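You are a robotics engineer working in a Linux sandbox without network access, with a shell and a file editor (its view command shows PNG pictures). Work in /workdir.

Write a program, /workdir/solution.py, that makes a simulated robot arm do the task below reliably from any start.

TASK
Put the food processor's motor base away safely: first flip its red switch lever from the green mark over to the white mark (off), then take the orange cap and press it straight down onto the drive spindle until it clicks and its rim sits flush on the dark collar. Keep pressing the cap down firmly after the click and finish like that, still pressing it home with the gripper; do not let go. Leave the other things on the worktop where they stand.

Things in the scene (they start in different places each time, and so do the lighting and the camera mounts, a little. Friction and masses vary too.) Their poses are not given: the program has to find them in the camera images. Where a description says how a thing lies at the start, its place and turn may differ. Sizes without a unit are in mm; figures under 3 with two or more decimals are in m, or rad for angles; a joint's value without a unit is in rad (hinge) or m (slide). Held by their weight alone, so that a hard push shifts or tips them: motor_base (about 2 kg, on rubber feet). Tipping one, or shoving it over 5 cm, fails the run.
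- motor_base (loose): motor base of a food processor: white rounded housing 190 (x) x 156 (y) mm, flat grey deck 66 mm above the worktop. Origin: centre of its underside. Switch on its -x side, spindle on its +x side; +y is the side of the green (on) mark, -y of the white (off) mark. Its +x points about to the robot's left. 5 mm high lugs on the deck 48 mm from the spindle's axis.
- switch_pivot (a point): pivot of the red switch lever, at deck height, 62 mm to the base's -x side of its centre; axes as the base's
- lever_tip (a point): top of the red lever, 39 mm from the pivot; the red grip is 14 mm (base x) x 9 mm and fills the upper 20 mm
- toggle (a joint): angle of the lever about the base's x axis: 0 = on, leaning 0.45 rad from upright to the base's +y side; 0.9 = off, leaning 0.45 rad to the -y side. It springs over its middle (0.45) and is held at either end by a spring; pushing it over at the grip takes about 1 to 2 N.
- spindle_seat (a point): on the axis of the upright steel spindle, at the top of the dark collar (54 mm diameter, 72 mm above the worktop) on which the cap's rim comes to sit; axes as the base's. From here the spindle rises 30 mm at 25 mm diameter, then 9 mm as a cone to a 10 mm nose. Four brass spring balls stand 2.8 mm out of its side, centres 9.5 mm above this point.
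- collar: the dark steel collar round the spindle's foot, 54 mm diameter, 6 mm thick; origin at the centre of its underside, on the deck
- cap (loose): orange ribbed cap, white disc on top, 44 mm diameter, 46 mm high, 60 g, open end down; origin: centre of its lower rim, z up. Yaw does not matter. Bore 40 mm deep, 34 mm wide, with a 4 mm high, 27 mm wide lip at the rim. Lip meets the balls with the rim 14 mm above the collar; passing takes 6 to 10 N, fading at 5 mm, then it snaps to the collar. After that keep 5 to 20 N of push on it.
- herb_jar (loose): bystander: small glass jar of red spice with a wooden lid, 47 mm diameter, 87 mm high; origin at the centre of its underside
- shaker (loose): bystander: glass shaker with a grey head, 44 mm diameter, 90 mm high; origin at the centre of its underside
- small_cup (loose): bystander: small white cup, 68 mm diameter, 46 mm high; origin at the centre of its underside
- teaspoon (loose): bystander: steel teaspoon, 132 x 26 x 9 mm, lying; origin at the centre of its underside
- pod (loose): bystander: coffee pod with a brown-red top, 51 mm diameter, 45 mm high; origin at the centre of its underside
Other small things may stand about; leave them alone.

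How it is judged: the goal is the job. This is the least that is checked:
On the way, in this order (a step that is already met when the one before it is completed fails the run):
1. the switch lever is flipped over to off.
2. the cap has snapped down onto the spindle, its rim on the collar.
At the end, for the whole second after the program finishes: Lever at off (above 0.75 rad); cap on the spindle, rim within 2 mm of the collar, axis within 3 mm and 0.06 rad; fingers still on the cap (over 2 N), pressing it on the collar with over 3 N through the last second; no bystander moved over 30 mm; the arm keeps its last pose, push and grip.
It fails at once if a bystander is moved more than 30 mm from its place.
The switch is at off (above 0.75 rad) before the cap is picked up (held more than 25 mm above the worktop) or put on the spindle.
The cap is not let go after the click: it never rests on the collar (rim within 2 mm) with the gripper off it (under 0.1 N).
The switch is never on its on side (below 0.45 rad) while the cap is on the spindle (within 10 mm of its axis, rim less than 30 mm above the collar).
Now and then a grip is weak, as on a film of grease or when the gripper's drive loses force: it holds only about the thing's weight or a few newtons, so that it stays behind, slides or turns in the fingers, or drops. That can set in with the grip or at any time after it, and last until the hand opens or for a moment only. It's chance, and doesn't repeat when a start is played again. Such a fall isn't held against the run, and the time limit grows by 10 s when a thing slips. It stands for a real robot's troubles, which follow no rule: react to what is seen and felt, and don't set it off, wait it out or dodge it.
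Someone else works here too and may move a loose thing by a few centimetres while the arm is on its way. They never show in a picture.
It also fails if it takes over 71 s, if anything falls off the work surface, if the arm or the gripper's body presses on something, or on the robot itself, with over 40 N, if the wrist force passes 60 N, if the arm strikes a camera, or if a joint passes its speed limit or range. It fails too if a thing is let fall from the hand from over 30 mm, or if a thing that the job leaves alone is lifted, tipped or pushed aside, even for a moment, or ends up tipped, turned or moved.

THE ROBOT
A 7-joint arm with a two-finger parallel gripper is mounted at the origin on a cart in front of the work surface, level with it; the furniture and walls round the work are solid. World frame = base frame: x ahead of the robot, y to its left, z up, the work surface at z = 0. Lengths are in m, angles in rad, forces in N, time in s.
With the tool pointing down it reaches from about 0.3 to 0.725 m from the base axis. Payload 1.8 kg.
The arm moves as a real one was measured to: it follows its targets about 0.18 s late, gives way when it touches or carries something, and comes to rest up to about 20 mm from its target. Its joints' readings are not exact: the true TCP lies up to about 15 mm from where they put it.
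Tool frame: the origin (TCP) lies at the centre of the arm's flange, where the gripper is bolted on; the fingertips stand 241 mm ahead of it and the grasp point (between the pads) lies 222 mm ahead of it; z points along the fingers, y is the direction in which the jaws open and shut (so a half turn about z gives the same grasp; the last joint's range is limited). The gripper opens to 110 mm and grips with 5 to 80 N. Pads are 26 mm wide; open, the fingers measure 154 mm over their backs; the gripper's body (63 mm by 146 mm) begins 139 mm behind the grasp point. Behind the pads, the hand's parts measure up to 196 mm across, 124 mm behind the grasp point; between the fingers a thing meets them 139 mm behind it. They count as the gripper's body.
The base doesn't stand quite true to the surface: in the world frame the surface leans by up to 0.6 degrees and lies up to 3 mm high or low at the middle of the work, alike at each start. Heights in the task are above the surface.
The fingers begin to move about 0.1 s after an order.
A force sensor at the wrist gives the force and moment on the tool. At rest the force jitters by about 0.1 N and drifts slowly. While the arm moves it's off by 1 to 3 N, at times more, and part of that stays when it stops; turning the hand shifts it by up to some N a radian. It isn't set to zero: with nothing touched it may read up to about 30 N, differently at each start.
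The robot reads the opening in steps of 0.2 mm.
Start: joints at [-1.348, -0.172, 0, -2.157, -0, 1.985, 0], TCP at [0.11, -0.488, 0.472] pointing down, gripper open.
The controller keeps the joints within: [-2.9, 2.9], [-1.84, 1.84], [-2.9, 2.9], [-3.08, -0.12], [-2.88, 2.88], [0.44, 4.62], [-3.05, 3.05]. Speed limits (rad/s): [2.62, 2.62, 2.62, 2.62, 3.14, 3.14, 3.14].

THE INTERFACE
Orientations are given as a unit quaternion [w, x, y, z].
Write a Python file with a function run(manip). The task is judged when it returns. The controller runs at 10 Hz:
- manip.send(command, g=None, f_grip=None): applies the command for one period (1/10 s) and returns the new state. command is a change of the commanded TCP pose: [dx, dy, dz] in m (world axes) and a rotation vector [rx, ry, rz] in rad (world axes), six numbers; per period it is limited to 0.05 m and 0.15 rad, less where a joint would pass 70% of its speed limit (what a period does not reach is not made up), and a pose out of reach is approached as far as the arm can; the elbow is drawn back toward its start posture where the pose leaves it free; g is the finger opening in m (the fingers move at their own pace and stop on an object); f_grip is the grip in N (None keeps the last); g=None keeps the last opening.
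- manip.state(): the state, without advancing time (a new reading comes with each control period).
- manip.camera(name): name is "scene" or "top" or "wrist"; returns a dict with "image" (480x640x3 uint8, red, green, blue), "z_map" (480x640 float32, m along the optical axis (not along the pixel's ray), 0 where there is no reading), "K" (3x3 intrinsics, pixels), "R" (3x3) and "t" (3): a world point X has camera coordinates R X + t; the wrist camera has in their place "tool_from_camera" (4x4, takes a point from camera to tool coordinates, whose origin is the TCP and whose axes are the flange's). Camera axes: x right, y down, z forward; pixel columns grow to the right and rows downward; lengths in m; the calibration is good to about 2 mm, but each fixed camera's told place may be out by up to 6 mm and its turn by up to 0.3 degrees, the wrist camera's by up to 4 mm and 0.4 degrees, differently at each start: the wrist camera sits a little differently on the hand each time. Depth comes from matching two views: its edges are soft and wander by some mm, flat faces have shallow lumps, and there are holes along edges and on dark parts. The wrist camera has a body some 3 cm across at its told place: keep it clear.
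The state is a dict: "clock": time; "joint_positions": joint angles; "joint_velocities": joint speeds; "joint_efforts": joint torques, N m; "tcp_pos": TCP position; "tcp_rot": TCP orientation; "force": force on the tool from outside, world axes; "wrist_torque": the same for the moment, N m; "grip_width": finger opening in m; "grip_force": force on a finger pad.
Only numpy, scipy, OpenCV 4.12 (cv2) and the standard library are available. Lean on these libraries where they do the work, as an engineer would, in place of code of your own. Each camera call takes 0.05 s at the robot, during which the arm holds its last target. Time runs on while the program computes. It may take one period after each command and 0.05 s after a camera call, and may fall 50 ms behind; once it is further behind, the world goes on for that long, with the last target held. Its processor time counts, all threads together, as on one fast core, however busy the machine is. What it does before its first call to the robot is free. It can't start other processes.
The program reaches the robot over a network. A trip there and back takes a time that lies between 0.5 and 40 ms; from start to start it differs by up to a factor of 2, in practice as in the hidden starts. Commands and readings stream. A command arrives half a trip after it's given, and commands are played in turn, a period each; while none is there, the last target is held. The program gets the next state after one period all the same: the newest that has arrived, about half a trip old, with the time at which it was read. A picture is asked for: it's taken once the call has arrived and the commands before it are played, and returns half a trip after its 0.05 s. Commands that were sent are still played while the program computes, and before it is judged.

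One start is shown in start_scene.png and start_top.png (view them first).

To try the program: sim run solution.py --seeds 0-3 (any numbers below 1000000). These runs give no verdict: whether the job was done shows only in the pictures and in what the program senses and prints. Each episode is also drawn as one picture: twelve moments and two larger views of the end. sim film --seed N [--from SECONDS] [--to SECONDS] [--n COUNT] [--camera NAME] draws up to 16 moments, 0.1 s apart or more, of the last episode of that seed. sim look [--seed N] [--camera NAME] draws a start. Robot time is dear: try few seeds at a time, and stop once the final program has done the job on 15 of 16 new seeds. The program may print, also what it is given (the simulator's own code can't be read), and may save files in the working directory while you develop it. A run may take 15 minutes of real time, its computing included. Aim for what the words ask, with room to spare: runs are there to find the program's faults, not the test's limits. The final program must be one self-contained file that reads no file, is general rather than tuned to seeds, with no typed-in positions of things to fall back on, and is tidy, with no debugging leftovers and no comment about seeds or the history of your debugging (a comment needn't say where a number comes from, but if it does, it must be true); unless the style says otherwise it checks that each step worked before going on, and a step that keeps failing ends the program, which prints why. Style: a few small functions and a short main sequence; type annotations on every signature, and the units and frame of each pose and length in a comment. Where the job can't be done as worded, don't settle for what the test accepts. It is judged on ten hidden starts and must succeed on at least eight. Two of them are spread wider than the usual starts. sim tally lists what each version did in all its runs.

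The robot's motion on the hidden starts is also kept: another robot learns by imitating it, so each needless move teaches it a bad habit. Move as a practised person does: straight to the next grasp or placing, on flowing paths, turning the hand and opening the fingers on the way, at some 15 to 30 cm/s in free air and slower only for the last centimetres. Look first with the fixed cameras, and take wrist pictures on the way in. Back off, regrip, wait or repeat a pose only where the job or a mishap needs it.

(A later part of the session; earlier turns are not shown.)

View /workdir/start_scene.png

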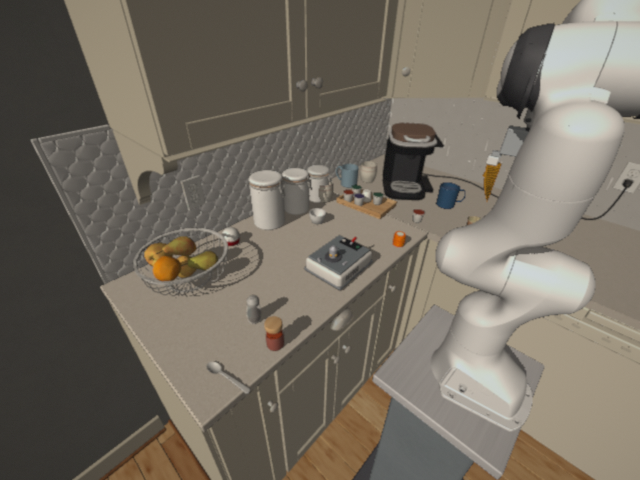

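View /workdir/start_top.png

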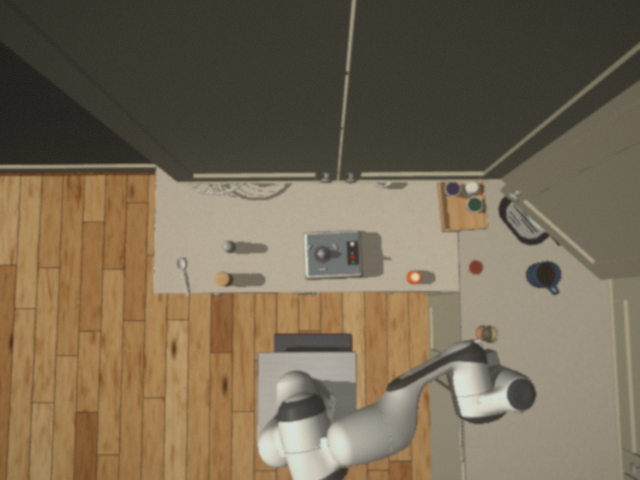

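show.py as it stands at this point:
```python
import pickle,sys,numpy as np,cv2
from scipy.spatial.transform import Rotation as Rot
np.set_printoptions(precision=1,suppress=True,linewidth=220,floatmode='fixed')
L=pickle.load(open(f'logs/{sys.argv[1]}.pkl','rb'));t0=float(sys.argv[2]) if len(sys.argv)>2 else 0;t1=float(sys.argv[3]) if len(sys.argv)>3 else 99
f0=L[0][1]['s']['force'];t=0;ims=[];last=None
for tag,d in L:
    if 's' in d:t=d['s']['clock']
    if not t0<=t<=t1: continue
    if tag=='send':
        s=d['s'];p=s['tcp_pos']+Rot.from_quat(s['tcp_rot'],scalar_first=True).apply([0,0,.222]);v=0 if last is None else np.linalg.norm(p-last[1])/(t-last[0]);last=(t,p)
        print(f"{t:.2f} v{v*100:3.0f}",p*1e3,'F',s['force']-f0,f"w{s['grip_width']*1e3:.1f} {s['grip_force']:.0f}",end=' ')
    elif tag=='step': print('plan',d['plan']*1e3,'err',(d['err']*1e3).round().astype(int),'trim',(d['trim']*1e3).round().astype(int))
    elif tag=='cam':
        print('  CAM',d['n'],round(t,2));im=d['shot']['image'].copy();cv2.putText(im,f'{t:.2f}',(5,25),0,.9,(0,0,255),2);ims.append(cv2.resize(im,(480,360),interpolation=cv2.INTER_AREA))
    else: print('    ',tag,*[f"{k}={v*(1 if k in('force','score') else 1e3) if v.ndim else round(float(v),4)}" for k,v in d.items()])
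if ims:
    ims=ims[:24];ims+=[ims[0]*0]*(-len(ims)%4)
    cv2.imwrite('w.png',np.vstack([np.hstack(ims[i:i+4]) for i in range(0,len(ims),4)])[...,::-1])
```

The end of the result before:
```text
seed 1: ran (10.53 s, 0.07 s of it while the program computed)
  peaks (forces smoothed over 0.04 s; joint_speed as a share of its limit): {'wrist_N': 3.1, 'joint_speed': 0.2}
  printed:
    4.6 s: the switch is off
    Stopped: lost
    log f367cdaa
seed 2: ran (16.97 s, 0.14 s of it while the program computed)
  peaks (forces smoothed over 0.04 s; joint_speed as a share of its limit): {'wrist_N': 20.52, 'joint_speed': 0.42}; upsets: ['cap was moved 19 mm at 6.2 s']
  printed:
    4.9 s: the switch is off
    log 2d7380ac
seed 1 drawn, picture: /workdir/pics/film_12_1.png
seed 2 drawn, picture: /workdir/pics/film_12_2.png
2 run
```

```bash
cd /workdir; python3 show.py f367cdaa 2.8; cp w.png w1.png;  echo; python3 show.py 2d7380ac 5.5
```

View /workdir/w1.png

View /workdir/w.png

```text
2.86 v  0 [ 500.0 -169.4  136.1] F [ 0.4  0.3 -0.7] w72.0 0 plan [ 498.3 -168.5  134.1] err [ -2   1   4 -16  -6   1] trim [ 11  -4   0   2  -7 -17]
2.96 v  2 [ 501.5 -170.5  136.1] F [-0.6 -0.1  0.2] w72.0 0 plan [ 498.4 -168.7  125.1] err [ -3   2   5 -14  -6   0] trim [ 10  -4   2   0  -8 -17]
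3.06 v  2 [ 503.1 -171.3  134.9] F [-0.1 -0.1  0.5] w72.0 0 plan [ 498.6 -168.9  116.1] err [ -5   3   1 -12  -4   1] trim [  9  -3   2  -1  -8 -17]
3.16 v  4 [ 505.1 -171.8  131.0] F [ 0.5 -0.2  0.7] w72.0 0 plan [ 498.7 -169.0  111.6] err [-7  3 -3 -9 -1  2] trim [  8  -2   1  -2  -9 -16]
3.26 v  7 [ 506.1 -171.6  124.4] F [ 0.6  0.3 -0.1] w72.0 0 plan [ 498.7 -169.0  110.0] err [-8  3 -6 -9  0  2] trim [  6  -2   0  -3  -9 -16]
3.36 v  7 [ 505.7 -170.8  117.4] F [-0.4  0.1 -0.4] w72.0 0 plan [ 505.6 -166.4  111.5] err [ -7   2  -4 -11  -2   2] trim [  4  -1  -1  -5  -9 -16]
3.46 v  5 [ 505.4 -169.7  112.8] F [-0.2 -0.4 -0.2] w72.0 0 plan [ 513.0 -163.6  113.1] err [ -7   1  -2 -12  -4   2] trim [  3  -1  -2  -6  -9 -16]
3.56 v  3 [ 506.7 -167.3  111.0] F [-0.1 -0.4 -0.4] w72.0 0 plan [ 520.3 -160.8  114.7] err [ -3   0   0 -10  -5   2] trim [  2  -1  -2  -7 -10 -15]
3.66 v  5 [ 509.2 -163.4  111.0] F [-0.4 -0.1 -0.7] w72.0 0 plan [ 527.6 -158.0  116.4] err [ 2 -1  2 -6 -4  2] trim [  3  -1  -1  -8 -11 -15]
3.76 v  6 [ 513.8 -159.9  112.5] F [-1.7 -1.1 -0.0] w72.0 1 plan [ 531.3 -156.5  117.2] err [ 4 -2  2  0 -1  0] trim [  4  -2  -1  -8 -11 -15]
3.86 v  5 [ 518.2 -158.9  114.2] F [-2.8 -0.3  1.2] w72.0 1 plan [ 532.6 -156.1  117.5] err [7 0 2 6 2 0] trim [  5  -2   0  -7 -10 -15]
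3.96 v  5 [ 522.7 -157.6  115.7] F [-2.3  0.5  0.7] w72.0 1 plan [ 533.0 -155.9  117.6] err [8 1 1 7 7 1] trim [  7  -2   0  -7  -9 -15]
4.06 v  5 [ 527.0 -156.2  116.8] F [-0.2  0.7  0.2] w72.0 0 plan [ 533.1 -155.8  117.6] err [ 5  0  1  7 11  0] trim [  8  -2   0  -6  -8 -15]
4.16 v  4 [ 531.4 -155.6  117.3] F [0.2 0.3 0.3] w72.0 0 plan [ 533.2 -155.8  125.6] err [ 1  0  0  7 15 -1] trim [  8  -2   0  -5  -6 -15]
4.26 v  4 [ 535.5 -155.9  118.2] F [ 0.1 -0.2 -0.5] w72.0 0 plan [ 533.2 -155.8  141.6] err [-2  0 -1  7 18 -2] trim [  8  -2   0  -4  -4 -16]
4.36 v  5 [ 538.8 -157.2  122.3] F [ 0.2  0.2 -0.3] w72.0 0 plan [ 533.2 -155.8  159.6] err [-6  1  1  8 20 -2] trim [  7  -1   0  -3  -2 -16]
4.46 v  9 [ 541.4 -158.9  131.2] F [ 0.1  0.2 -0.9] w72.0 0 plan [ 533.2 -155.8  177.6] err [-8  3  6 10 14 -1] trim [  5  -1   1  -2   0 -16]
4.56 v 14 [ 543.4 -161.0  145.3] F [ 0.8 -0.1 -0.3] w72.0 0 plan [ 533.2 -155.8  192.4] err [-10   5   9  13   9   1] trim [  3   0   3   0   1 -16]
  CAM wrist 4.63
     base match=0.5299 seat=[463.8 -79.4  77.0] yaw=1.931
     red share=1.0
     red share=0.0
4.73 v 18 [ 544.2 -162.6  176.6] F [ 0.7 -0.0  1.8] w72.0 0 plan [ 530.6 -142.4  205.2] err [-11   7   8  17   6   9] trim [  0   2   5   2   2 -15]
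4.83 v 14 [ 543.4 -160.0  190.0] F [ 0.4 -1.0  0.6] w72.0 0 plan [ 527.3 -126.1  210.5] err [-11   8   6  19   9  11] trim [ -2   4   6   4   3 -13]
4.93 v 15 [ 540.9 -150.1  200.5] F [-0.4 -1.1  0.0] w72.0 0 plan [ 522.7 -102.9  211.8] err [-10   5   3  15   6   5] trim [ -4   5   7   6   3 -13]
5.03 v 19 [ 539.2 -133.2  209.6] F [ 0.0 -1.6  1.1] w72.0 0 plan [517.4 -76.4 211.1] err [-11   2  -1   9   5  -1] trim [ -7   5   7   7   4 -13]
5.13 v 25 [ 536.3 -109.4  214.8] F [ 1.0 -1.1  1.0] w72.0 0 plan [512.1 -49.9 210.5] err [-12   0  -3   4   5  -5] trim [-10   5   6   7   5 -14]
5.23 v 30 [531.0 -80.2 216.1] F [ 0.9  0.7 -0.1] w72.0 0 plan [506.8 -23.5 209.9] err [-12  -4  -5   0   4  -8] trim [-12   4   5   7   5 -15]
5.33 v 32 [522.9 -49.2 215.2] F [-0.2 -0.2  0.1] w72.0 0 plan [501.5   3.0 209.3] err [ -9  -9  -4  -2  -1 -10] trim [-14   2   4   7   5 -16]
5.43 v 31 [513.1 -19.7 213.5] F [ 0.6  0.3 -0.9] w72.0 0 plan [496.7  27.9 200.8] err [ -5 -12  -3  -2  -6 -12] trim [-15   0   3   7   4 -17]
5.53 v 29 [502.2   6.8 210.9] F [0.7 0.5 1.1] w72.0 0 plan [492.6  49.5 185.1] err [  1 -12  -1  -1 -13 -11] trim [-15  -3   3   7   3 -19]
5.63 v 26 [490.7  29.8 204.7] F [0.3 1.5 1.3] w72.0 0 plan [488.4  71.6 170.1] err [  7  -9  -1   2 -22 -10] trim [-13  -5   3   7   0 -20]
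5.73 v 24 [482.8  49.4 193.0] F [-0.5  1.2  0.8] w72.0 0 plan [484.5  92.8 154.0] err [ 11  -6  -3   5 -21  -8] trim [-11  -6   2   7  -2 -21]
  CAM wrist 5.81
     cap score=123.0 radius=0.0121 at=[493.2 125.3  53.5] inhand=[-65.5 -37.9 134.0]
5.91 v 23 [471.9  79.1 167.0] F [-0.9  2.3 -1.6] w72.0 0 plan [489.3 115.3 124.3] err [ 15   2  -4   7 -16  -5] trim [ -8  -6   1   8  -4 -21]
6.01 v 17 [469.9  91.3 154.7] F [-0.9 -0.3  1.5] w72.0 0 plan [491.4 124.2 106.5] err [ 16   7  -8   5 -12  -1] trim [ -4  -4  -1   9  -6 -21]
6.11 v 20 [473.7 103.6 138.7] F [-0.4  1.1  0.8] w72.0 0 plan [492.2 126.3  92.8] err [15  8 -9  3 -1  4] trim [ -1  -2  -3   9  -6 -21]
6.21 v 22 [477.5 113.2 119.6] F [-0.3  1.0  0.5] w72.0 0 plan [492.3 126.1  86.6] err [13  8 -8  1  2  6] trim [  2  -1  -5   9  -6 -20]
  CAM wrist 6.28
     cap score=132.0 radius=0.0121 at=[492.0 129.3  55.1] inhand=[-10.1 -16.6  59.8]
6.38 v 19 [480.6 122.1  88.6] F [-0.1  0.9 -1.5] w72.0 0 plan [491.1 129.3  87.5] err [12  4  1 -5 -8  5] trim [  4   0  -4   9  -7 -20]
6.48 v  9 [480.6 123.7  79.3] F [ 0.1 -0.2 -1.7] w72.0 0 plan [491.1 129.4  86.6] err [ 11   3   8  -9 -16   5] trim [  7   1  -3   8  -9 -19]
6.58 v  3 [482.4 125.1  77.1] F [-0.3 -0.0 -0.5] w72.0 0 plan [491.1 129.5  86.3] err [  9   4  10  -8 -18   6] trim [  9   2   0   7 -11 -18]
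6.68 v  4 [486.0 126.7  79.0] F [-0.4 -0.4 -0.3] w72.0 0 plan [491.1 129.5  86.1] err [  5   3   8  -8 -13   5] trim [ 10   2   1   6 -12 -18]
  CAM wrist 6.77
     cap score=131.0 radius=0.012 at=[491.8 130.8  55.4] inhand=[-1.8 -5.0 24.7]
6.87 v  5 [492.4 129.8  84.0] F [0.5 0.5 0.1] w72.0 0 plan [491.4 130.7  70.7] err [-1  0  2 -8  0  4] trim [ 10   2   2   5 -12 -17]
6.97 v  1 [493.4 130.1  84.0] F [-0.5  0.1  1.1] w72.0 0 plan [491.7 130.7  59.7] err [-2  0 -2 -6  1  3] trim [  9   2   1   4 -12 -17]
7.07 v  5 [494.3 130.3  79.3] F [ 0.1 -0.1  0.9] w72.0 0 plan [492.0 130.7  48.8] err [-3  0 -6 -1  2  3] trim [  9   2   0   4 -12 -17]
7.17 v  9 [495.7 130.9  70.1] F [-0.2  0.8  0.4] w72.0 0 plan [492.2 130.7  44.5] err [-4  0 -7  0  2  3] trim [  8   2  -2   4 -12 -16]
7.27 v 12 [496.3 131.4  58.5] F [ 0.2 -0.4 -0.2] w72.0 0 plan [492.2 130.7  43.1] err [-4 -1 -6 -1 -1  3] trim [  7   2  -3   4 -12 -16]
7.37 v 10 [495.8 131.7  48.0] F [-0.3 -0.1 -0.2] w72.0 0 plan [492.2 130.7  42.6] err [-4 -1 -2 -3 -6  3] trim [  6   2  -4   4 -12 -16]
7.47 v  7 [495.1 131.9  41.3] F [ 0.3 -0.2 -0.2] w72.0 0 plan [492.2 130.7  42.5] err [ -3  -1   2  -4 -10   2] trim [  5   2  -3   3 -14 -15]
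7.57 v  3 [494.7 132.0  38.3] F [-0.1  0.0 -0.4] w72.0 0 plan [492.2 130.7  42.5] err [ -3  -1   5  -4 -12   2] trim [  5   2  -3   3 -14 -15]
7.67 v  0 [494.9 132.1  37.9] F [ 0.2 -0.1  0.1] w55.0 0 plan [492.2 130.7  42.5] err [ -3  -1   5  -3 -11   1] trim [  5   2  -3   3 -14 -15]
7.77 v  0 [495.2 132.3  37.8] F [-0.1 -0.0  1.5] w41.6 45 plan [492.2 130.7  42.5] err [ -3  -2   5  -2 -10   1] trim [  5   2  -3   3 -14 -15]
7.87 v  0 [495.4 132.3  37.8] F [-0.6  0.0  3.1] w41.6 45 plan [492.2 130.7  50.5] err [-3 -2  5 -1 -9  0] trim [  5   1  -2   3 -15 -15]
7.97 v  0 [495.6 132.3  38.0] F [ 0.3  0.2 -0.3] w43.4 4 plan [492.2 130.7  66.5] err [-3 -2  5  0 -8 -1] trim [  4   1  -1   3 -16 -15]
8.07 v  3 [497.1 132.3  40.5] F [-0.8  0.9 -1.5] w43.4 3 plan [492.2 130.7  84.5] err [-5 -2  8  1 -3 -1] trim [  3   1   1   3 -16 -16]
8.17 v  9 [500.1 132.1  49.1] F [ 0.4 -0.2 -1.7] w43.4 3 plan [492.2 130.7  98.7] err [-8 -1 13  1  8  1] trim [  1   0   3   3 -15 -15]
8.27 v 15 [500.9 131.2  64.1] F [-0.2  0.1 -1.1] w42.6 3 plan [492.2 130.7 106.1] err [-9 -1 15  4 12  8] trim [ -1   0   7   4 -14 -14]
  CAM wrist 8.34
     cap score=124.0 radius=0.012 at=[500.4 133.6  55.6] inhand=[-2.9  0.2 13.0]
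8.44 v 18 [500.9 130.3  94.9] F [-0.2  0.1  0.9] w3.4 0 plan [490.3 118.0 125.4] err [-9  0  7  9 23 18] trim [ -3   0   8   5 -11 -12]
8.54 v 13 [498.5 127.7 107.5] F [-0.2  1.6 -0.9] w0.4 0 plan [487.8 101.7 142.5] err [-7  0  4 11 25 19] trim [ -4   0   9   6  -8 -10]
8.64 v 17 [494.3 118.8 120.8] F [-0.4  1.5 -0.7] w0.4 0 plan [484.7  81.2 159.8] err [-4  1  1 12 19 19] trim [-5  1  9  7 -6 -8]
8.74 v 22 [491.4 103.8 137.3] F [ 0.3  0.7 -1.1] w0.4 0 plan [481.5  59.4 175.4] err [-3  3  0 14 14 17] trim [-6  1  9  9 -4 -6]
8.84 v 28 [488.7  83.5 155.8] F [ 0.7 -0.0  0.2] w0.4 0 plan [478.2  36.2 188.8] err [-3  4 -1 15 10 15] trim [-6  2  9 11 -3 -4]
8.94 v 30 [485.4  60.0 174.1] F [-0.4  0.6 -0.4] w0.4 0 plan [474.7  11.1 198.2] err [-3  6 -3 15  9 14] trim [-7  3  8 13 -2 -2]
9.04 v 30 [481.5  35.4 190.1] F [ 0.5 -0.1  0.1] w0.4 0 plan [471.2 -15.4 202.2] err [-2  8 -5 14 10 13] trim [-8  5  7 14 -1 -1]
9.14 v 28 [477.7  11.0 202.3] F [-0.2  0.7  1.3] w0.4 0 plan [468.2 -38.0 203.7] err [-2  8 -7 10 11 13] trim [-8  7  6 16  1  1]
  CAM wrist 9.22
     base match=0.7122 seat=[467.6 -79.9  80.7] yaw=1.9312
     nocap score=0.0

5.58 v  0 [515.2  20.3 214.7] F [-1.1  1.5  0.9] w72.0 0 plan [503.9  71.7 208.9] err [ -7 -11  -5   6   8   0] trim [-10  -2   4  11   1 -14]
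5.68 v 28 [510.4  48.2 212.9] F [ 1.0  0.2 -0.4] w72.0 0 plan [502.2  98.6 208.4] err [ -4 -11  -3   4   5   0] trim [-11  -4   3  12   1 -14]
5.78 v 26 [505.3  73.9 211.0] F [0.2 0.3 0.4] w72.0 0 plan [500.5 125.6 207.9] err [ -1 -10  -2   4   2   0] trim [-11  -6   3  12   1 -14]
5.88 v 25 [500.3  98.0 209.9] F [ 0.8 -1.2  0.0] w72.0 0 plan [499.0 150.8 199.5] err [ 2 -7 -1  4  0  1] trim [-10  -8   2  12   1 -14]
5.98 v 24 [494.7 121.0 209.1] F [0.4 0.4 0.3] w72.0 0 plan [497.6 175.1 187.8] err [ 6 -4 -1  5  0  2] trim [ -9  -9   2  13   1 -14]
6.08 v 24 [488.1 143.4 205.6] F [-1.3 -0.2  1.2] w72.0 0 plan [496.2 199.6 176.5] err [11  0 -4  5 -4  4] trim [ -6  -9   1  14   1 -13]
6.18 v 25 [484.0 166.8 198.0] F [-0.6  0.9  0.8] w72.0 0 plan [494.8 224.3 165.7] err [14  1 -7 -1 -5  7] trim [ -3  -9   0  13   0 -13]
6.28 v 26 [481.9 189.9 186.4] F [-0.1 -0.2  0.6] w72.0 0 plan [493.5 247.3 154.3] err [15  2 -6 -5 -3  9] trim [  0  -8  -1  13   0 -12]
6.38 v 26 [480.3 211.8 172.0] F [-0.5  0.5 -0.8] w72.0 0 plan [492.5 266.0 144.0] err [15  5 -3 -5 -1 12] trim [  3  -7  -2  12   0 -10]
  CAM wrist 6.45
     cap score=154.0 radius=0.0118 at=[516.2 274.3  55.5] inhand=[-13.1 -68.4 113.7]
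6.55 v 24 [479.5 245.1 149.2] F [ 0.4  1.7 -1.2] w72.0 0 plan [501.5 281.7 135.1] err [14  9  1 -4 -3 29] trim [ 6 -5 -2 12  0 -7]
6.65 v 16 [482.8 258.5 140.0] F [-1.1 -0.1 -1.5] w72.0 0 plan [508.9 286.6 124.0] err [12 11  2 -4 -5 35] trim [ 9 -3 -1 11 -1 -2]
6.75 v 15 [491.5 269.5 133.5] F [0.5 1.3 0.4] w72.0 0 plan [514.4 284.3 110.1] err [ 8  9  3 -3 -3 28] trim [11 -1 -1 11 -1  1]
6.85 v 15 [501.7 276.5 125.4] F [0.5 1.3 1.2] w72.0 0 plan [514.9 277.8  97.5] err [ 5  9  2 -5 -2 30] trim [12  1  0 10 -2  5]
  CAM wrist 6.92
     cap score=145.0 radius=0.012 at=[515.1 276.5  55.7] inhand=[ 9.0 -4.1 68.1]
7.02 v 15 [514.5 276.5 104.7] F [ 1.0  0.5 -0.5] w72.0 0 plan [514.2 276.7  88.0] err [ 0  5  1 -7 -5 21] trim [12  3  0 10 -2  7]
7.12 v 12 [517.7 274.3  93.6] F [ 1.2  0.2 -0.0] w72.0 0 plan [514.5 276.6  77.0] err [ -3   3   2  -8 -11  18] trim [11  3  0  9 -3  9]
7.22 v  9 [519.5 274.0  84.9] F [0.4 0.0 0.1] w72.0 0 plan [514.8 276.6  66.0] err [ -5   3   5  -7 -12  15] trim [10  4  1  8 -5 11]
7.32 v  8 [520.6 275.6  77.0] F [-0.6 -0.1  0.2] w72.0 0 plan [515.1 276.5  55.0] err [ -6   1   3  -6 -10  10] trim [ 9  4  2  7 -6 12]
7.42 v  9 [521.0 278.0  68.4] F [ 0.2 -0.0  0.2] w72.0 0 plan [515.4 276.5  46.8] err [-6 -1  1 -6 -9  4] trim [ 7  4  2  6 -7 13]
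7.52 v  9 [521.1 280.3  59.5] F [ 0.6  0.6 -0.1] w72.0 0 plan [515.5 276.5  44.1] err [-6 -4 -1 -6 -9 -2] trim [ 6  3  2  6 -8 13]
7.62 v  8 [520.8 281.6  51.4] F [ 0.3  0.1 -0.0] w72.0 0 plan [515.5 276.5  43.1] err [ -5  -5  -2  -6 -10  -5] trim [ 5  2  2  5 -9 12]
7.72 v  5 [520.1 281.7  46.0] F [ 0.1  0.4 -0.8] w72.0 0 plan [515.5 276.5  42.8] err [ -5  -5  -1  -5 -11  -6] trim [  4   1   1   4 -11  11]
7.82 v  3 [519.6 280.9  43.6] F [-0.4  0.2  0.2] w72.0 0 plan [515.5 276.5  42.7] err [ -4  -4   0  -3 -10  -6] trim [  3   0   1   4 -12  10]
7.92 v  1 [519.7 280.1  42.5] F [-0.2  0.2  0.3] w72.0 0 plan [515.5 276.5  42.7] err [-4 -4  0 -1 -8 -7] trim [  2  -1   1   4 -13  10]
8.02 v  1 [519.8 279.3  41.5] F [0.0 0.3 0.4] w72.0 0 plan [515.5 276.5  42.7] err [-4 -3  1  1 -6 -7] trim [  1  -2   2   4 -13   9]
8.12 v  1 [519.9 278.4  40.5] F [0.1 0.5 0.4] w72.0 0 plan [515.5 276.5  42.7] err [-4 -2  2  3 -4 -7] trim [  0  -2   2   4 -14   8]
8.22 v  1 [519.8 277.6  39.5] F [-0.1  0.3  0.1] w72.0 0 plan [515.5 276.5  42.7] err [-4 -1  3  5 -3 -7] trim [ -1  -2   3   5 -14   7]
8.32 v  1 [519.6 276.9  38.6] F [ 0.1  0.4 -0.0] w72.0 0 plan [515.5 276.5  42.7] err [-4  0  4  7 -1 -7] trim [ -2  -2   4   6 -14   6]
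8.42 v  1 [519.3 276.2  38.4] F [ 0.2  0.3 -0.0] w72.0 0 plan [515.5 276.5  42.7] err [-4  0  4  9  0 -7] trim [ -3  -2   5   7 -14   6]
8.52 v  1 [518.9 275.6  38.8] F [0.2 0.2 0.1] w72.0 0 plan [515.5 276.5  42.7] err [-3  1  4 10  2 -8] trim [ -4  -2   6   8 -14   5]
8.62 v  1 [518.2 275.3  39.7] F [-0.1  0.1 -0.3] w72.0 0 plan [515.5 276.5  42.7] err [-3  1  3 11  2 -6] trim [ -4  -2   6   9 -14   4]
8.72 v  1 [517.4 275.4  41.0] F [ 0.2  0.3 -0.2] w72.0 0 plan [515.5 276.5  42.7] err [-2  1  2 10  3 -4] trim [ -4  -2   6   9 -14   4]
8.82 v  1 [516.7 275.6  42.2] F [0.3 0.1 0.1] w52.2 0 plan [515.5 276.5  42.7] err [-1  1  0  9  4 -2] trim [ -4  -2   6   9 -14   4]
8.92 v  1 [516.0 275.8  42.9] F [ 0.1  0.3 -0.5] w41.6 45 plan [515.5 276.5  42.7] err [-1  1  0  9  4  0] trim [ -4  -2   6   9 -14   4]
9.02 v  1 [515.4 275.5  42.9] F [-0.1  0.3 -0.4] w41.6 45 plan [515.5 276.5  50.7] err [0 1 0 9 4 2] trim [ -4  -2   6  10 -14   4]
9.12 v  1 [515.6 275.7  43.7] F [ 0.1  0.3 -0.9] w41.6 45 plan [515.5 276.5  66.7] err [ 0  1 -1  8  5  3] trim [ -4  -1   6  11 -13   5]
9.22 v  5 [517.3 277.1  48.3] F [ 0.2  0.3 -2.4] w41.6 45 plan [515.5 276.5  84.7] err [-2 -1  0  3 10  3] trim [ -5  -2   6  12 -12   5]
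9.32 v 11 [519.8 278.7  58.9] F [ 0.3  0.3 -1.4] w41.6 45 plan [515.5 276.5 100.2] err [-4 -2  3 -5 19  3] trim [-6 -2  7 11 -9  5]
  CAM wrist 9.38
     cap score=149.0 radius=0.012 at=[514.8 280.1  73.6] inhand=[ -4.6   0.4 -13.7]
9.47 v 16 [519.5 277.7  84.4] F [ 0.8  0.7 -0.0] w41.6 45 plan [514.9 261.0 124.4] err [-4 -1  5 -6 25  3] trim [-6 -2  8 10 -6  6]
9.57 v 17 [518.4 274.2 100.8] F [ 0.3  1.1 -1.4] w41.6 45 plan [514.2 242.0 141.2] err [-3 -1  4 -7 25  5] trim [-7 -2  8 10 -3  6]
9.68 v 21 [517.8 263.2 118.8] F [ 0.1  1.5 -0.6] w41.6 45 plan [513.4 219.4 155.9] err [-3  1  1 -5 20  0] trim [-8 -2  9  9 -1  6]
9.78 v 27 [519.4 245.0 138.5] F [-0.1  0.4 -0.6] w41.6 45 plan [512.6 195.3 168.2] err [-5  3 -2 -1 16  2] trim [-9 -2  8  9  1  7]
9.88 v 30 [521.6 221.8 157.4] F [-0.0  1.5  0.1] w41.6 45 plan [511.9 169.1 174.9] err [-8  4 -6  3 15 -2] trim [-11  -1   7   9   3   6]
9.97 v 30 [522.4 195.6 172.2] F [0.6 0.0 1.7] w41.6 45 plan [511.2 142.3 177.6] err [-10   7  -8   5  15  -7] trim [-13   1   5  10   4   5]
10.07 v 29 [521.2 168.0 180.8] F [ 0.2 -0.2  1.4] w41.6 45 plan [510.6 115.3 178.9] err [-9  9 -8  7 14 -8] trim [-15   3   3  11   6   4]
10.18 v 28 [518.4 140.4 183.5] F [0.3 0.1 0.5] w41.6 45 plan [510.0  88.3 179.6] err [-7 10 -7  8 12 -8] trim [-16   5   2  12   7   4]
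10.28 v 27 [514.0 113.4 182.2] F [ 0.2 -0.6 -0.2] w41.6 45 plan [509.4  63.6 180.1] err [-3 10 -4  9  5 -7] trim [-17   7   1  13   8   3]
10.38 v 26 [509.0  87.9 179.6] F [-0.8 -0.5 -0.2] w41.6 45 plan [509.0  43.3 180.5] err [ 1  9  0  8 -4 -5] trim [-17   9   1  14   8   2]
  CAM wrist 10.44
     base match=0.7695 seat=[514.4  16.9  80.8] yaw=1.236
     cap score=155.0 radius=0.0121 at=[505.7  88.3 192.8] inhand=[ -4.6   0.3 -13.7]
10.54 v 21 [502.8  53.0 176.9] F [-0.0 -1.1 -1.0] w41.6 45 plan [510.7  21.5 174.4] err [  6   3   3   6 -13 -18] trim [-15  10   2  14   6   0]
10.64 v 13 [500.5  40.2 175.9] F [ 0.4  0.4 -0.8] w41.6 45 plan [511.4  13.9 168.8] err [  9  -2   3   5 -15 -29] trim [-13   9   3  15   4  -4]
10.74 v 12 [498.2  28.9 173.3] F [ 0.3 -0.2 -0.2] w41.6 45 plan [511.5  13.4 164.5] err [ 12  -3   2   5 -21  -9] trim [-11   9   3  16   2  -5]
10.84 v  9 [495.9  20.5 170.4] F [-0.4 -1.2 -0.6] w41.6 45 plan [511.6  13.2 163.0] err [ 15  -4   0   6 -26  -1] trim [-7  8  3 16 -1 -5]
  CAM wrist 10.91
     base match=0.7469 seat=[513.3  16.5  79.8] yaw=1.2371
     cap score=136.0 radius=0.0122 at=[495.4  24.5 183.7] inhand=[ -4.5   0.3 -13.7]
11.01 v  3 [495.7  16.1 167.6] F [ 0.0 -0.4 -0.3] w41.6 45 plan [510.8  12.8 161.6] err [ 16  -3  -4   7 -26 -19] trim [-4  7  2 17 -5 -7]
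11.11 v  1 [496.5  16.4 166.9] F [-0.9  0.4  0.1] w41.6 45 plan [510.8  12.8 161.3] err [ 15  -3  -4   5 -24 -28] trim [  0   6   1  18  -8 -10]
11.21 v  2 [497.8  16.3 165.8] F [ 0.1 -0.1  0.2] w41.6 45 plan [510.7  12.8 161.2] err [ 13  -3  -4   4 -21 -21] trim [  2   5   0  18 -10 -13]
11.31 v  2 [499.5  15.9 164.2] F [-0.3 -0.1 -0.1] w41.6 45 plan [510.7  12.8 161.1] err [ 11  -3  -3   3 -18 -24] trim [  5   5   0  19 -12 -16]
  CAM wrist 11.38
     base match=0.7417 seat=[512.4  17.2  79.6] yaw=1.2479
     cap score=136.0 radius=0.0121 at=[500.6  20.3 177.5] inhand=[ -4.4   0.4 -13.7]
11.47 v  3 [502.1  14.5 160.9] F [-0.1 -0.1 -0.3] w41.6 45 plan [510.1  13.5 161.3] err [  9  -2   0   1 -13 -18] trim [  7   4   0  19 -14 -18]
11.57 v  2 [503.0  13.8 159.4] F [ 0.1 -0.1 -0.5] w41.6 45 plan [510.1  13.5 161.0] err [  8  -1   2   0 -13 -15] trim [  8   4   0  19 -15 -20]
11.68 v  1 [504.0  13.5 158.7] F [-0.4 -0.2 -0.6] w41.6 45 plan [510.0  13.5 160.9] err [  6   0   3   0 -11  -9] trim [ 10   4   1  19 -17 -21]
11.78 v  1 [505.4  13.5 158.6] F [-0.0  0.1 -0.3] w41.6 45 plan [510.0  13.5 160.9] err [ 5  0  3  0 -9 -6] trim [ 11   4   1  19 -18 -22]
  CAM wrist 11.84
     base match=0.738 seat=[512.4  17.2  79.6] yaw=1.2479
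     cap score=136.0 radius=0.0122 at=[506.5  18.0 172.3] inhand=[ -4.5   0.3 -13.7]
11.94 v  2 [507.8  13.4 159.4] F [ 0.1 -0.1 -0.1] w41.6 45 plan [510.0  13.5 160.9] err [ 2  0  2 -1 -7 -4] trim [ 11   4   2  19 -19 -22]
12.04 v  1 [508.9  13.4 159.8] F [-0.0 -0.1 -0.3] w41.6 45 plan [510.1  13.4 154.9] err [ 1  0  1 -1 -6 -4] trim [ 12   4   2  19 -19 -22]
12.14 v  1 [509.9  13.4 159.4] F [-0.2  0.2 -0.3] w41.6 45 plan [510.2  13.4 148.9] err [ 0  0  1 -1 -4 -3] trim [ 12   4   2  18 -20 -23]
12.24 v  3 [511.4  13.5 157.1] F [ 0.2 -0.2 -0.3] w41.6 45 plan [510.4  13.3 142.9] err [-1  0  0 -1 -2 -3] trim [ 11   4   2  18 -20 -23]
  CAM wrist 12.31
     base match=0.7395 seat=[512.4  17.2  79.3] yaw=1.2479
     cap score=136.0 radius=0.0122 at=[512.5  18.0 170.1] inhand=[ -4.5   0.3 -13.7]
12.41 v  5 [514.2  13.4 149.4] F [-0.1  0.3 -0.3] w41.6 45 plan [510.5  13.2 137.1] err [-4  0 -3  0 -2 -2] trim [ 10   4   2  18 -20 -23]
12.51 v  5 [513.6  13.7 144.9] F [-5.3 -0.2  6.4] w41.6 45 plan [510.5  13.2 136.8] err [-3  0 -3 -1 -7 -1] trim [ 10   4   1  18 -21 -24]
12.61 v  3 [511.8  14.0 143.0] F [-3.3 -0.3  3.6] w41.6 45 plan [510.5  13.2 132.8] err [ -1  -1  -5  -1 -11  -1] trim [ 10   4   1  18 -21 -24]
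     press force=[0.0 0.0 0.0] rim=[ 1.3  0.9 31.3] tilt=[ 0.7 11.3  1.4]
12.71 v  1 [511.3  14.0 142.3] F [-2.7  0.0  5.4] w41.6 45 plan [510.5  13.2 128.8] err [ -1  -1  -5  -1 -12  -1] trim [ 10   4   1  18 -21 -24]
     press force=[ 2.0 -0.1 -2.8] rim=[ 0.8  0.8 30.6] tilt=[ 0.7 12.0  1.2]
12.81 v  1 [511.0  14.0 141.5] F [-2.3  0.3  1.7] w41.6 45 plan [510.5  13.2 124.8] err [  0  -1  -7  -1 -12  -1] trim [ 10   4   1  18 -21 -24]
     press force=[ 2.6  0.2 -1.0] rim=[ 0.4  0.8 29.8] tilt=[ 0.9 12.0  0.9]
12.91 v  5 [510.7  13.9 136.2] F [-1.8  0.5  0.2] w41.6 45 plan [510.5  13.2 120.8] err [  0  -1  -6  -1 -11  -1] trim [ 10   4   1  18 -21 -24]
     press force=[ 3.0  0.5 -4.7] rim=[ 0.2  0.7 24.5] tilt=[ 0.9 10.5  0.8]
13.01 v  7 [510.7  14.0 128.9] F [-1.4  0.5 -0.3] w41.6 45 plan [510.5  13.2 116.8] err [  0  -1  -3  -1 -10  -1] trim [ 10   4   1  18 -21 -24]
     press force=[ 3.5  0.7 -6.2] rim=[ 0.2  0.9 17.2] tilt=[ 0.8 10.3  0.9]
13.11 v  5 [510.6  14.3 123.5] F [-3.4  0.2  8.1] w41.6 45 plan [510.5  13.2 112.8] err [  0  -1  -1  -1 -13  -1] trim [ 10   4   1  18 -21 -24]
     press force=[ 3.9  0.7 -6.7] rim=[ 0.0  1.1 11.8] tilt=[ 0.9 13.0  0.8]
13.21 v  1 [510.2  14.3 122.8] F [-3.8  0.2  6.3] w41.6 45 plan [510.5  13.2 108.8] err [  0  -1  -5  -1 -14  -1] trim [ 10   4   1  18 -21 -24]
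     press force=[1.9 0.4 1.7] rim=[-0.3  1.1 11.1] tilt=[ 0.9 14.1  0.7]
13.31 v  0 [510.1  14.4 122.5] F [-4.1  0.3  7.7] w41.6 45 plan [510.5  13.2 104.8] err [  0  -1  -8  -1 -14   0] trim [ 10   4   1  18 -21 -24]
     press force=[ 1.5  0.5 -0.1] rim=[-0.4  1.2 10.8] tilt=[ 1.3 13.6  0.3]
13.41 v  1 [510.0  14.4 121.2] F [-3.7  0.2  5.9] w41.6 45 plan [510.5  13.2 100.8] err [  1  -1 -11  -2 -12   0] trim [ 10   4   1  18 -21 -24]
     press force=[1.1 0.6 1.3] rim=[-0.6  1.2  9.5] tilt=[ 1.7 12.1  0.0]
13.51 v  5 [510.2  14.5 116.3] F [-1.0  0.6 -0.1] w41.6 45 plan [510.5  13.2  96.8] err [  0  -1 -10  -2  -9   0] trim [ 10   4   1  18 -21 -24]
     press force=[ 1.5  0.4 -0.5] rim=[-0.4  1.3  4.6] tilt=[1.8 8.9 0.1]
13.61 v  4 [511.1  14.7 112.2] F [-8.3 -0.4 13.3] w41.6 45 plan [510.5  13.2  92.8] err [ -1  -2 -10  -2  -6   0] trim [ 10   4   1  18 -21 -24]
     press force=[ 4.3  0.9 -6.5] rim=[0.6 1.5 0.5] tilt=[ 2.2  5.8 -0.0]
13.71 v  0 [511.0  14.7 112.1] F [-6.9  0.2 14.5] w41.6 45 plan [510.5  13.2  90.8] err [  0  -1 -14  -2  -6   0] trim [ 10   4   1  18 -21 -24]
     press force=[-3.0 -0.1  6.9] rim=[0.5 1.5 0.4] tilt=[ 2.3  6.0 -0.2]
13.81 v  0 [511.0  14.7 112.1] F [-6.7  0.3 15.1] w41.6 45 plan [510.5  13.2  89.2] err [  0  -1 -18  -2  -6   0] trim [ 10   4   1  18 -21 -24]
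     press force=[-1.6  0.4  8.1] rim=[0.5 1.5 0.4] tilt=[ 2.3  6.0 -0.2]
13.91 v  0 [511.0  14.6 112.1] F [-6.5  0.2 15.3] w41.6 45 plan [510.5  13.2  87.9] err [  0  -1 -21  -2  -6   0] trim [ 10   4   1  18 -21 -24]
     press force=[-1.4  0.5  8.7] rim=[0.5 1.5 0.4] tilt=[ 2.3  6.0 -0.3]
14.01 v  0 [510.9  14.6 112.0] F [-6.7  0.1 16.2] w41.6 45 plan [510.5  13.2  86.7] err [  0  -1 -22  -2  -6   0] trim [ 10   4   1  18 -21 -24]
     press force=[-1.2  0.4  8.9] rim=[0.4 1.5 0.3] tilt=[ 2.3  6.0 -0.3]
14.11 v  0 [510.9  14.7 112.0] F [-6.8  0.2 17.2] w41.6 45 plan [510.5  13.2  85.8] err [  0  -1 -24  -2  -6   0] trim [ 10   4   1  18 -21 -24]
     press force=[-1.5  0.3  9.8] rim=[0.4 1.5 0.3] tilt=[ 2.3  6.0 -0.3]
14.21 v  0 [510.9  14.7 112.0] F [-7.3  0.1 17.8] w41.6 45 plan [510.5  13.2  85.3] err [  0  -1 -25  -2  -6   0] trim [ 10   4   1  18 -21 -24]
     press force=[-1.6  0.5 10.8] rim=[0.4 1.5 0.3] tilt=[ 2.4  6.0 -0.3]
14.31 v  0 [511.0  14.6 112.0] F [-7.2  0.1 18.2] w41.6 45 plan [510.5  13.2  85.1] err [  0  -1 -26  -2  -6   0] trim [ 10   4   1  18 -21 -24]
     press force=[-2.0  0.3 11.4] rim=[0.4 1.5 0.3] tilt=[ 2.3  5.9 -0.3]
14.41 v  0 [510.9  14.7 112.0] F [-7.3  0.1 18.4] w41.6 45 plan [510.5  13.2  85.0] err [  0  -1 -26  -2  -6   0] trim [ 10   4   1  18 -21 -24]
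     press force=[-1.9  0.3 11.8] rim=[0.4 1.5 0.3] tilt=[ 2.3  5.9 -0.3]
14.51 v  0 [511.0  14.6 112.0] F [-7.4  0.2 18.4] w41.6 45 plan [510.5  13.2  85.0] err [  0  -1 -27  -2  -6   0] trim [ 10   4   1  18 -21 -24]
     press force=[-2.0  0.3 12.0] rim=[0.5 1.5 0.3] tilt=[ 2.3  5.8 -0.3]
14.61 v  0 [510.9  14.6 112.0] F [-7.4  0.1 18.5] w41.6 45 plan [510.5  13.2  85.0] err [  0  -1 -27  -2  -6   0] trim [ 10   4   1  18 -21 -24]
     press force=[-2.2  0.4 12.0] rim=[0.4 1.4 0.3] tilt=[ 2.3  6.0 -0.3]
14.71 v  0 [510.9  14.6 112.0] F [-7.4  0.3 18.4] w41.6 45 plan [510.5  13.2  85.1] err [  0  -1 -27  -2  -6   0] trim [ 10   4   1  18 -21 -24]
     press force=[-2.1  0.4 12.1] rim=[0.4 1.4 0.3] tilt=[ 2.4  5.9 -0.4]
14.81 v  0 [511.0  14.7 112.0] F [-7.4  0.2 18.3] w41.6 45 plan [510.5  13.2  85.1] err [  0  -1 -27  -2  -6   0] trim [ 10   4   1  18 -21 -24]
     press force=[-2.1  0.5 12.1] rim=[0.4 1.5 0.3] tilt=[ 2.3  5.9 -0.2]
14.91 v  0 [511.0  14.6 112.0] F [-7.5  0.1 18.5] w41.6 45 plan [510.5  13.2  85.1] err [  0  -1 -27  -2  -6   0] trim [ 10   4   1  18 -21 -24]
     press force=[-2.1  0.4 11.9] rim=[0.5 1.4 0.3] tilt=[ 2.4  5.8 -0.4]
15.01 v  0 [510.9  14.6 112.0] F [-7.4  0.2 18.4] w41.6 45 plan [510.5  13.2  85.1] err [  0  -1 -27  -2  -6   0] trim [ 10   4   1  18 -21 -24]
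     press force=[-2.2  0.4 12.1] rim=[0.4 1.5 0.3] tilt=[ 2.4  5.9 -0.3]
15.11 v  0 [511.0  14.6 112.0] F [-7.5  0.2 18.4] w41.6 45 plan [510.5  13.2  85.1] err [  0  -1 -27  -2  -6   0] trim [ 10   4   1  18 -21 -24]
     press force=[-2.1  0.4 12.0] rim=[0.4 1.5 0.3] tilt=[ 2.4  5.9 -0.4]
15.21 v  0 [510.9  14.7 112.0] F [-7.3  0.2 18.4] w41.6 45 plan [510.5  13.2  85.1] err [  0  -1 -27  -2  -6   0] trim [ 10   4   1  18 -21 -24]
     press force=[-2.2  0.4 12.0] rim=[0.4 1.5 0.3] tilt=[ 2.4  5.9 -0.3]
15.31 v  0 [510.9  14.7 112.0] F [-7.3  0.2 18.4] w41.6 45 plan [510.5  13.2  85.1] err [  0  -1 -27  -2  -6   0] trim [ 10   4   1  18 -21 -24]
     press force=[-2.1  0.4 12.1] rim=[0.4 1.5 0.3] tilt=[ 2.4  5.9 -0.4]
15.41 v  0 [510.9  14.7 112.0] F [-7.4  0.1 18.5] w41.6 45 plan [510.5  13.2  85.2] err [  0  -1 -27  -2  -6   0] trim [ 10   4   1  18 -21 -24]
     press force=[-2.1  0.4 12.0] rim=[0.4 1.5 0.3] tilt=[ 2.4  6.0 -0.3]
15.51 v  0 [511.0  14.6 112.0] F [-7.5  0.3 18.5] w41.6 45 plan [510.5  13.2  85.2] err [  0  -1 -27  -2  -6   0] trim [ 10   4   1  18 -21 -24]
     press force=[-2.1  0.3 12.1] rim=[0.4 1.4 0.3] tilt=[ 2.4  5.9 -0.4]
  CAM wrist 15.57
     base match=0.7514 seat=[512.1  19.2  79.2] yaw=1.2479
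     cap score=133.0 radius=0.0121 at=[512.0  19.3 126.1] inhand=[ -4.7   0.3 -14.1]
```

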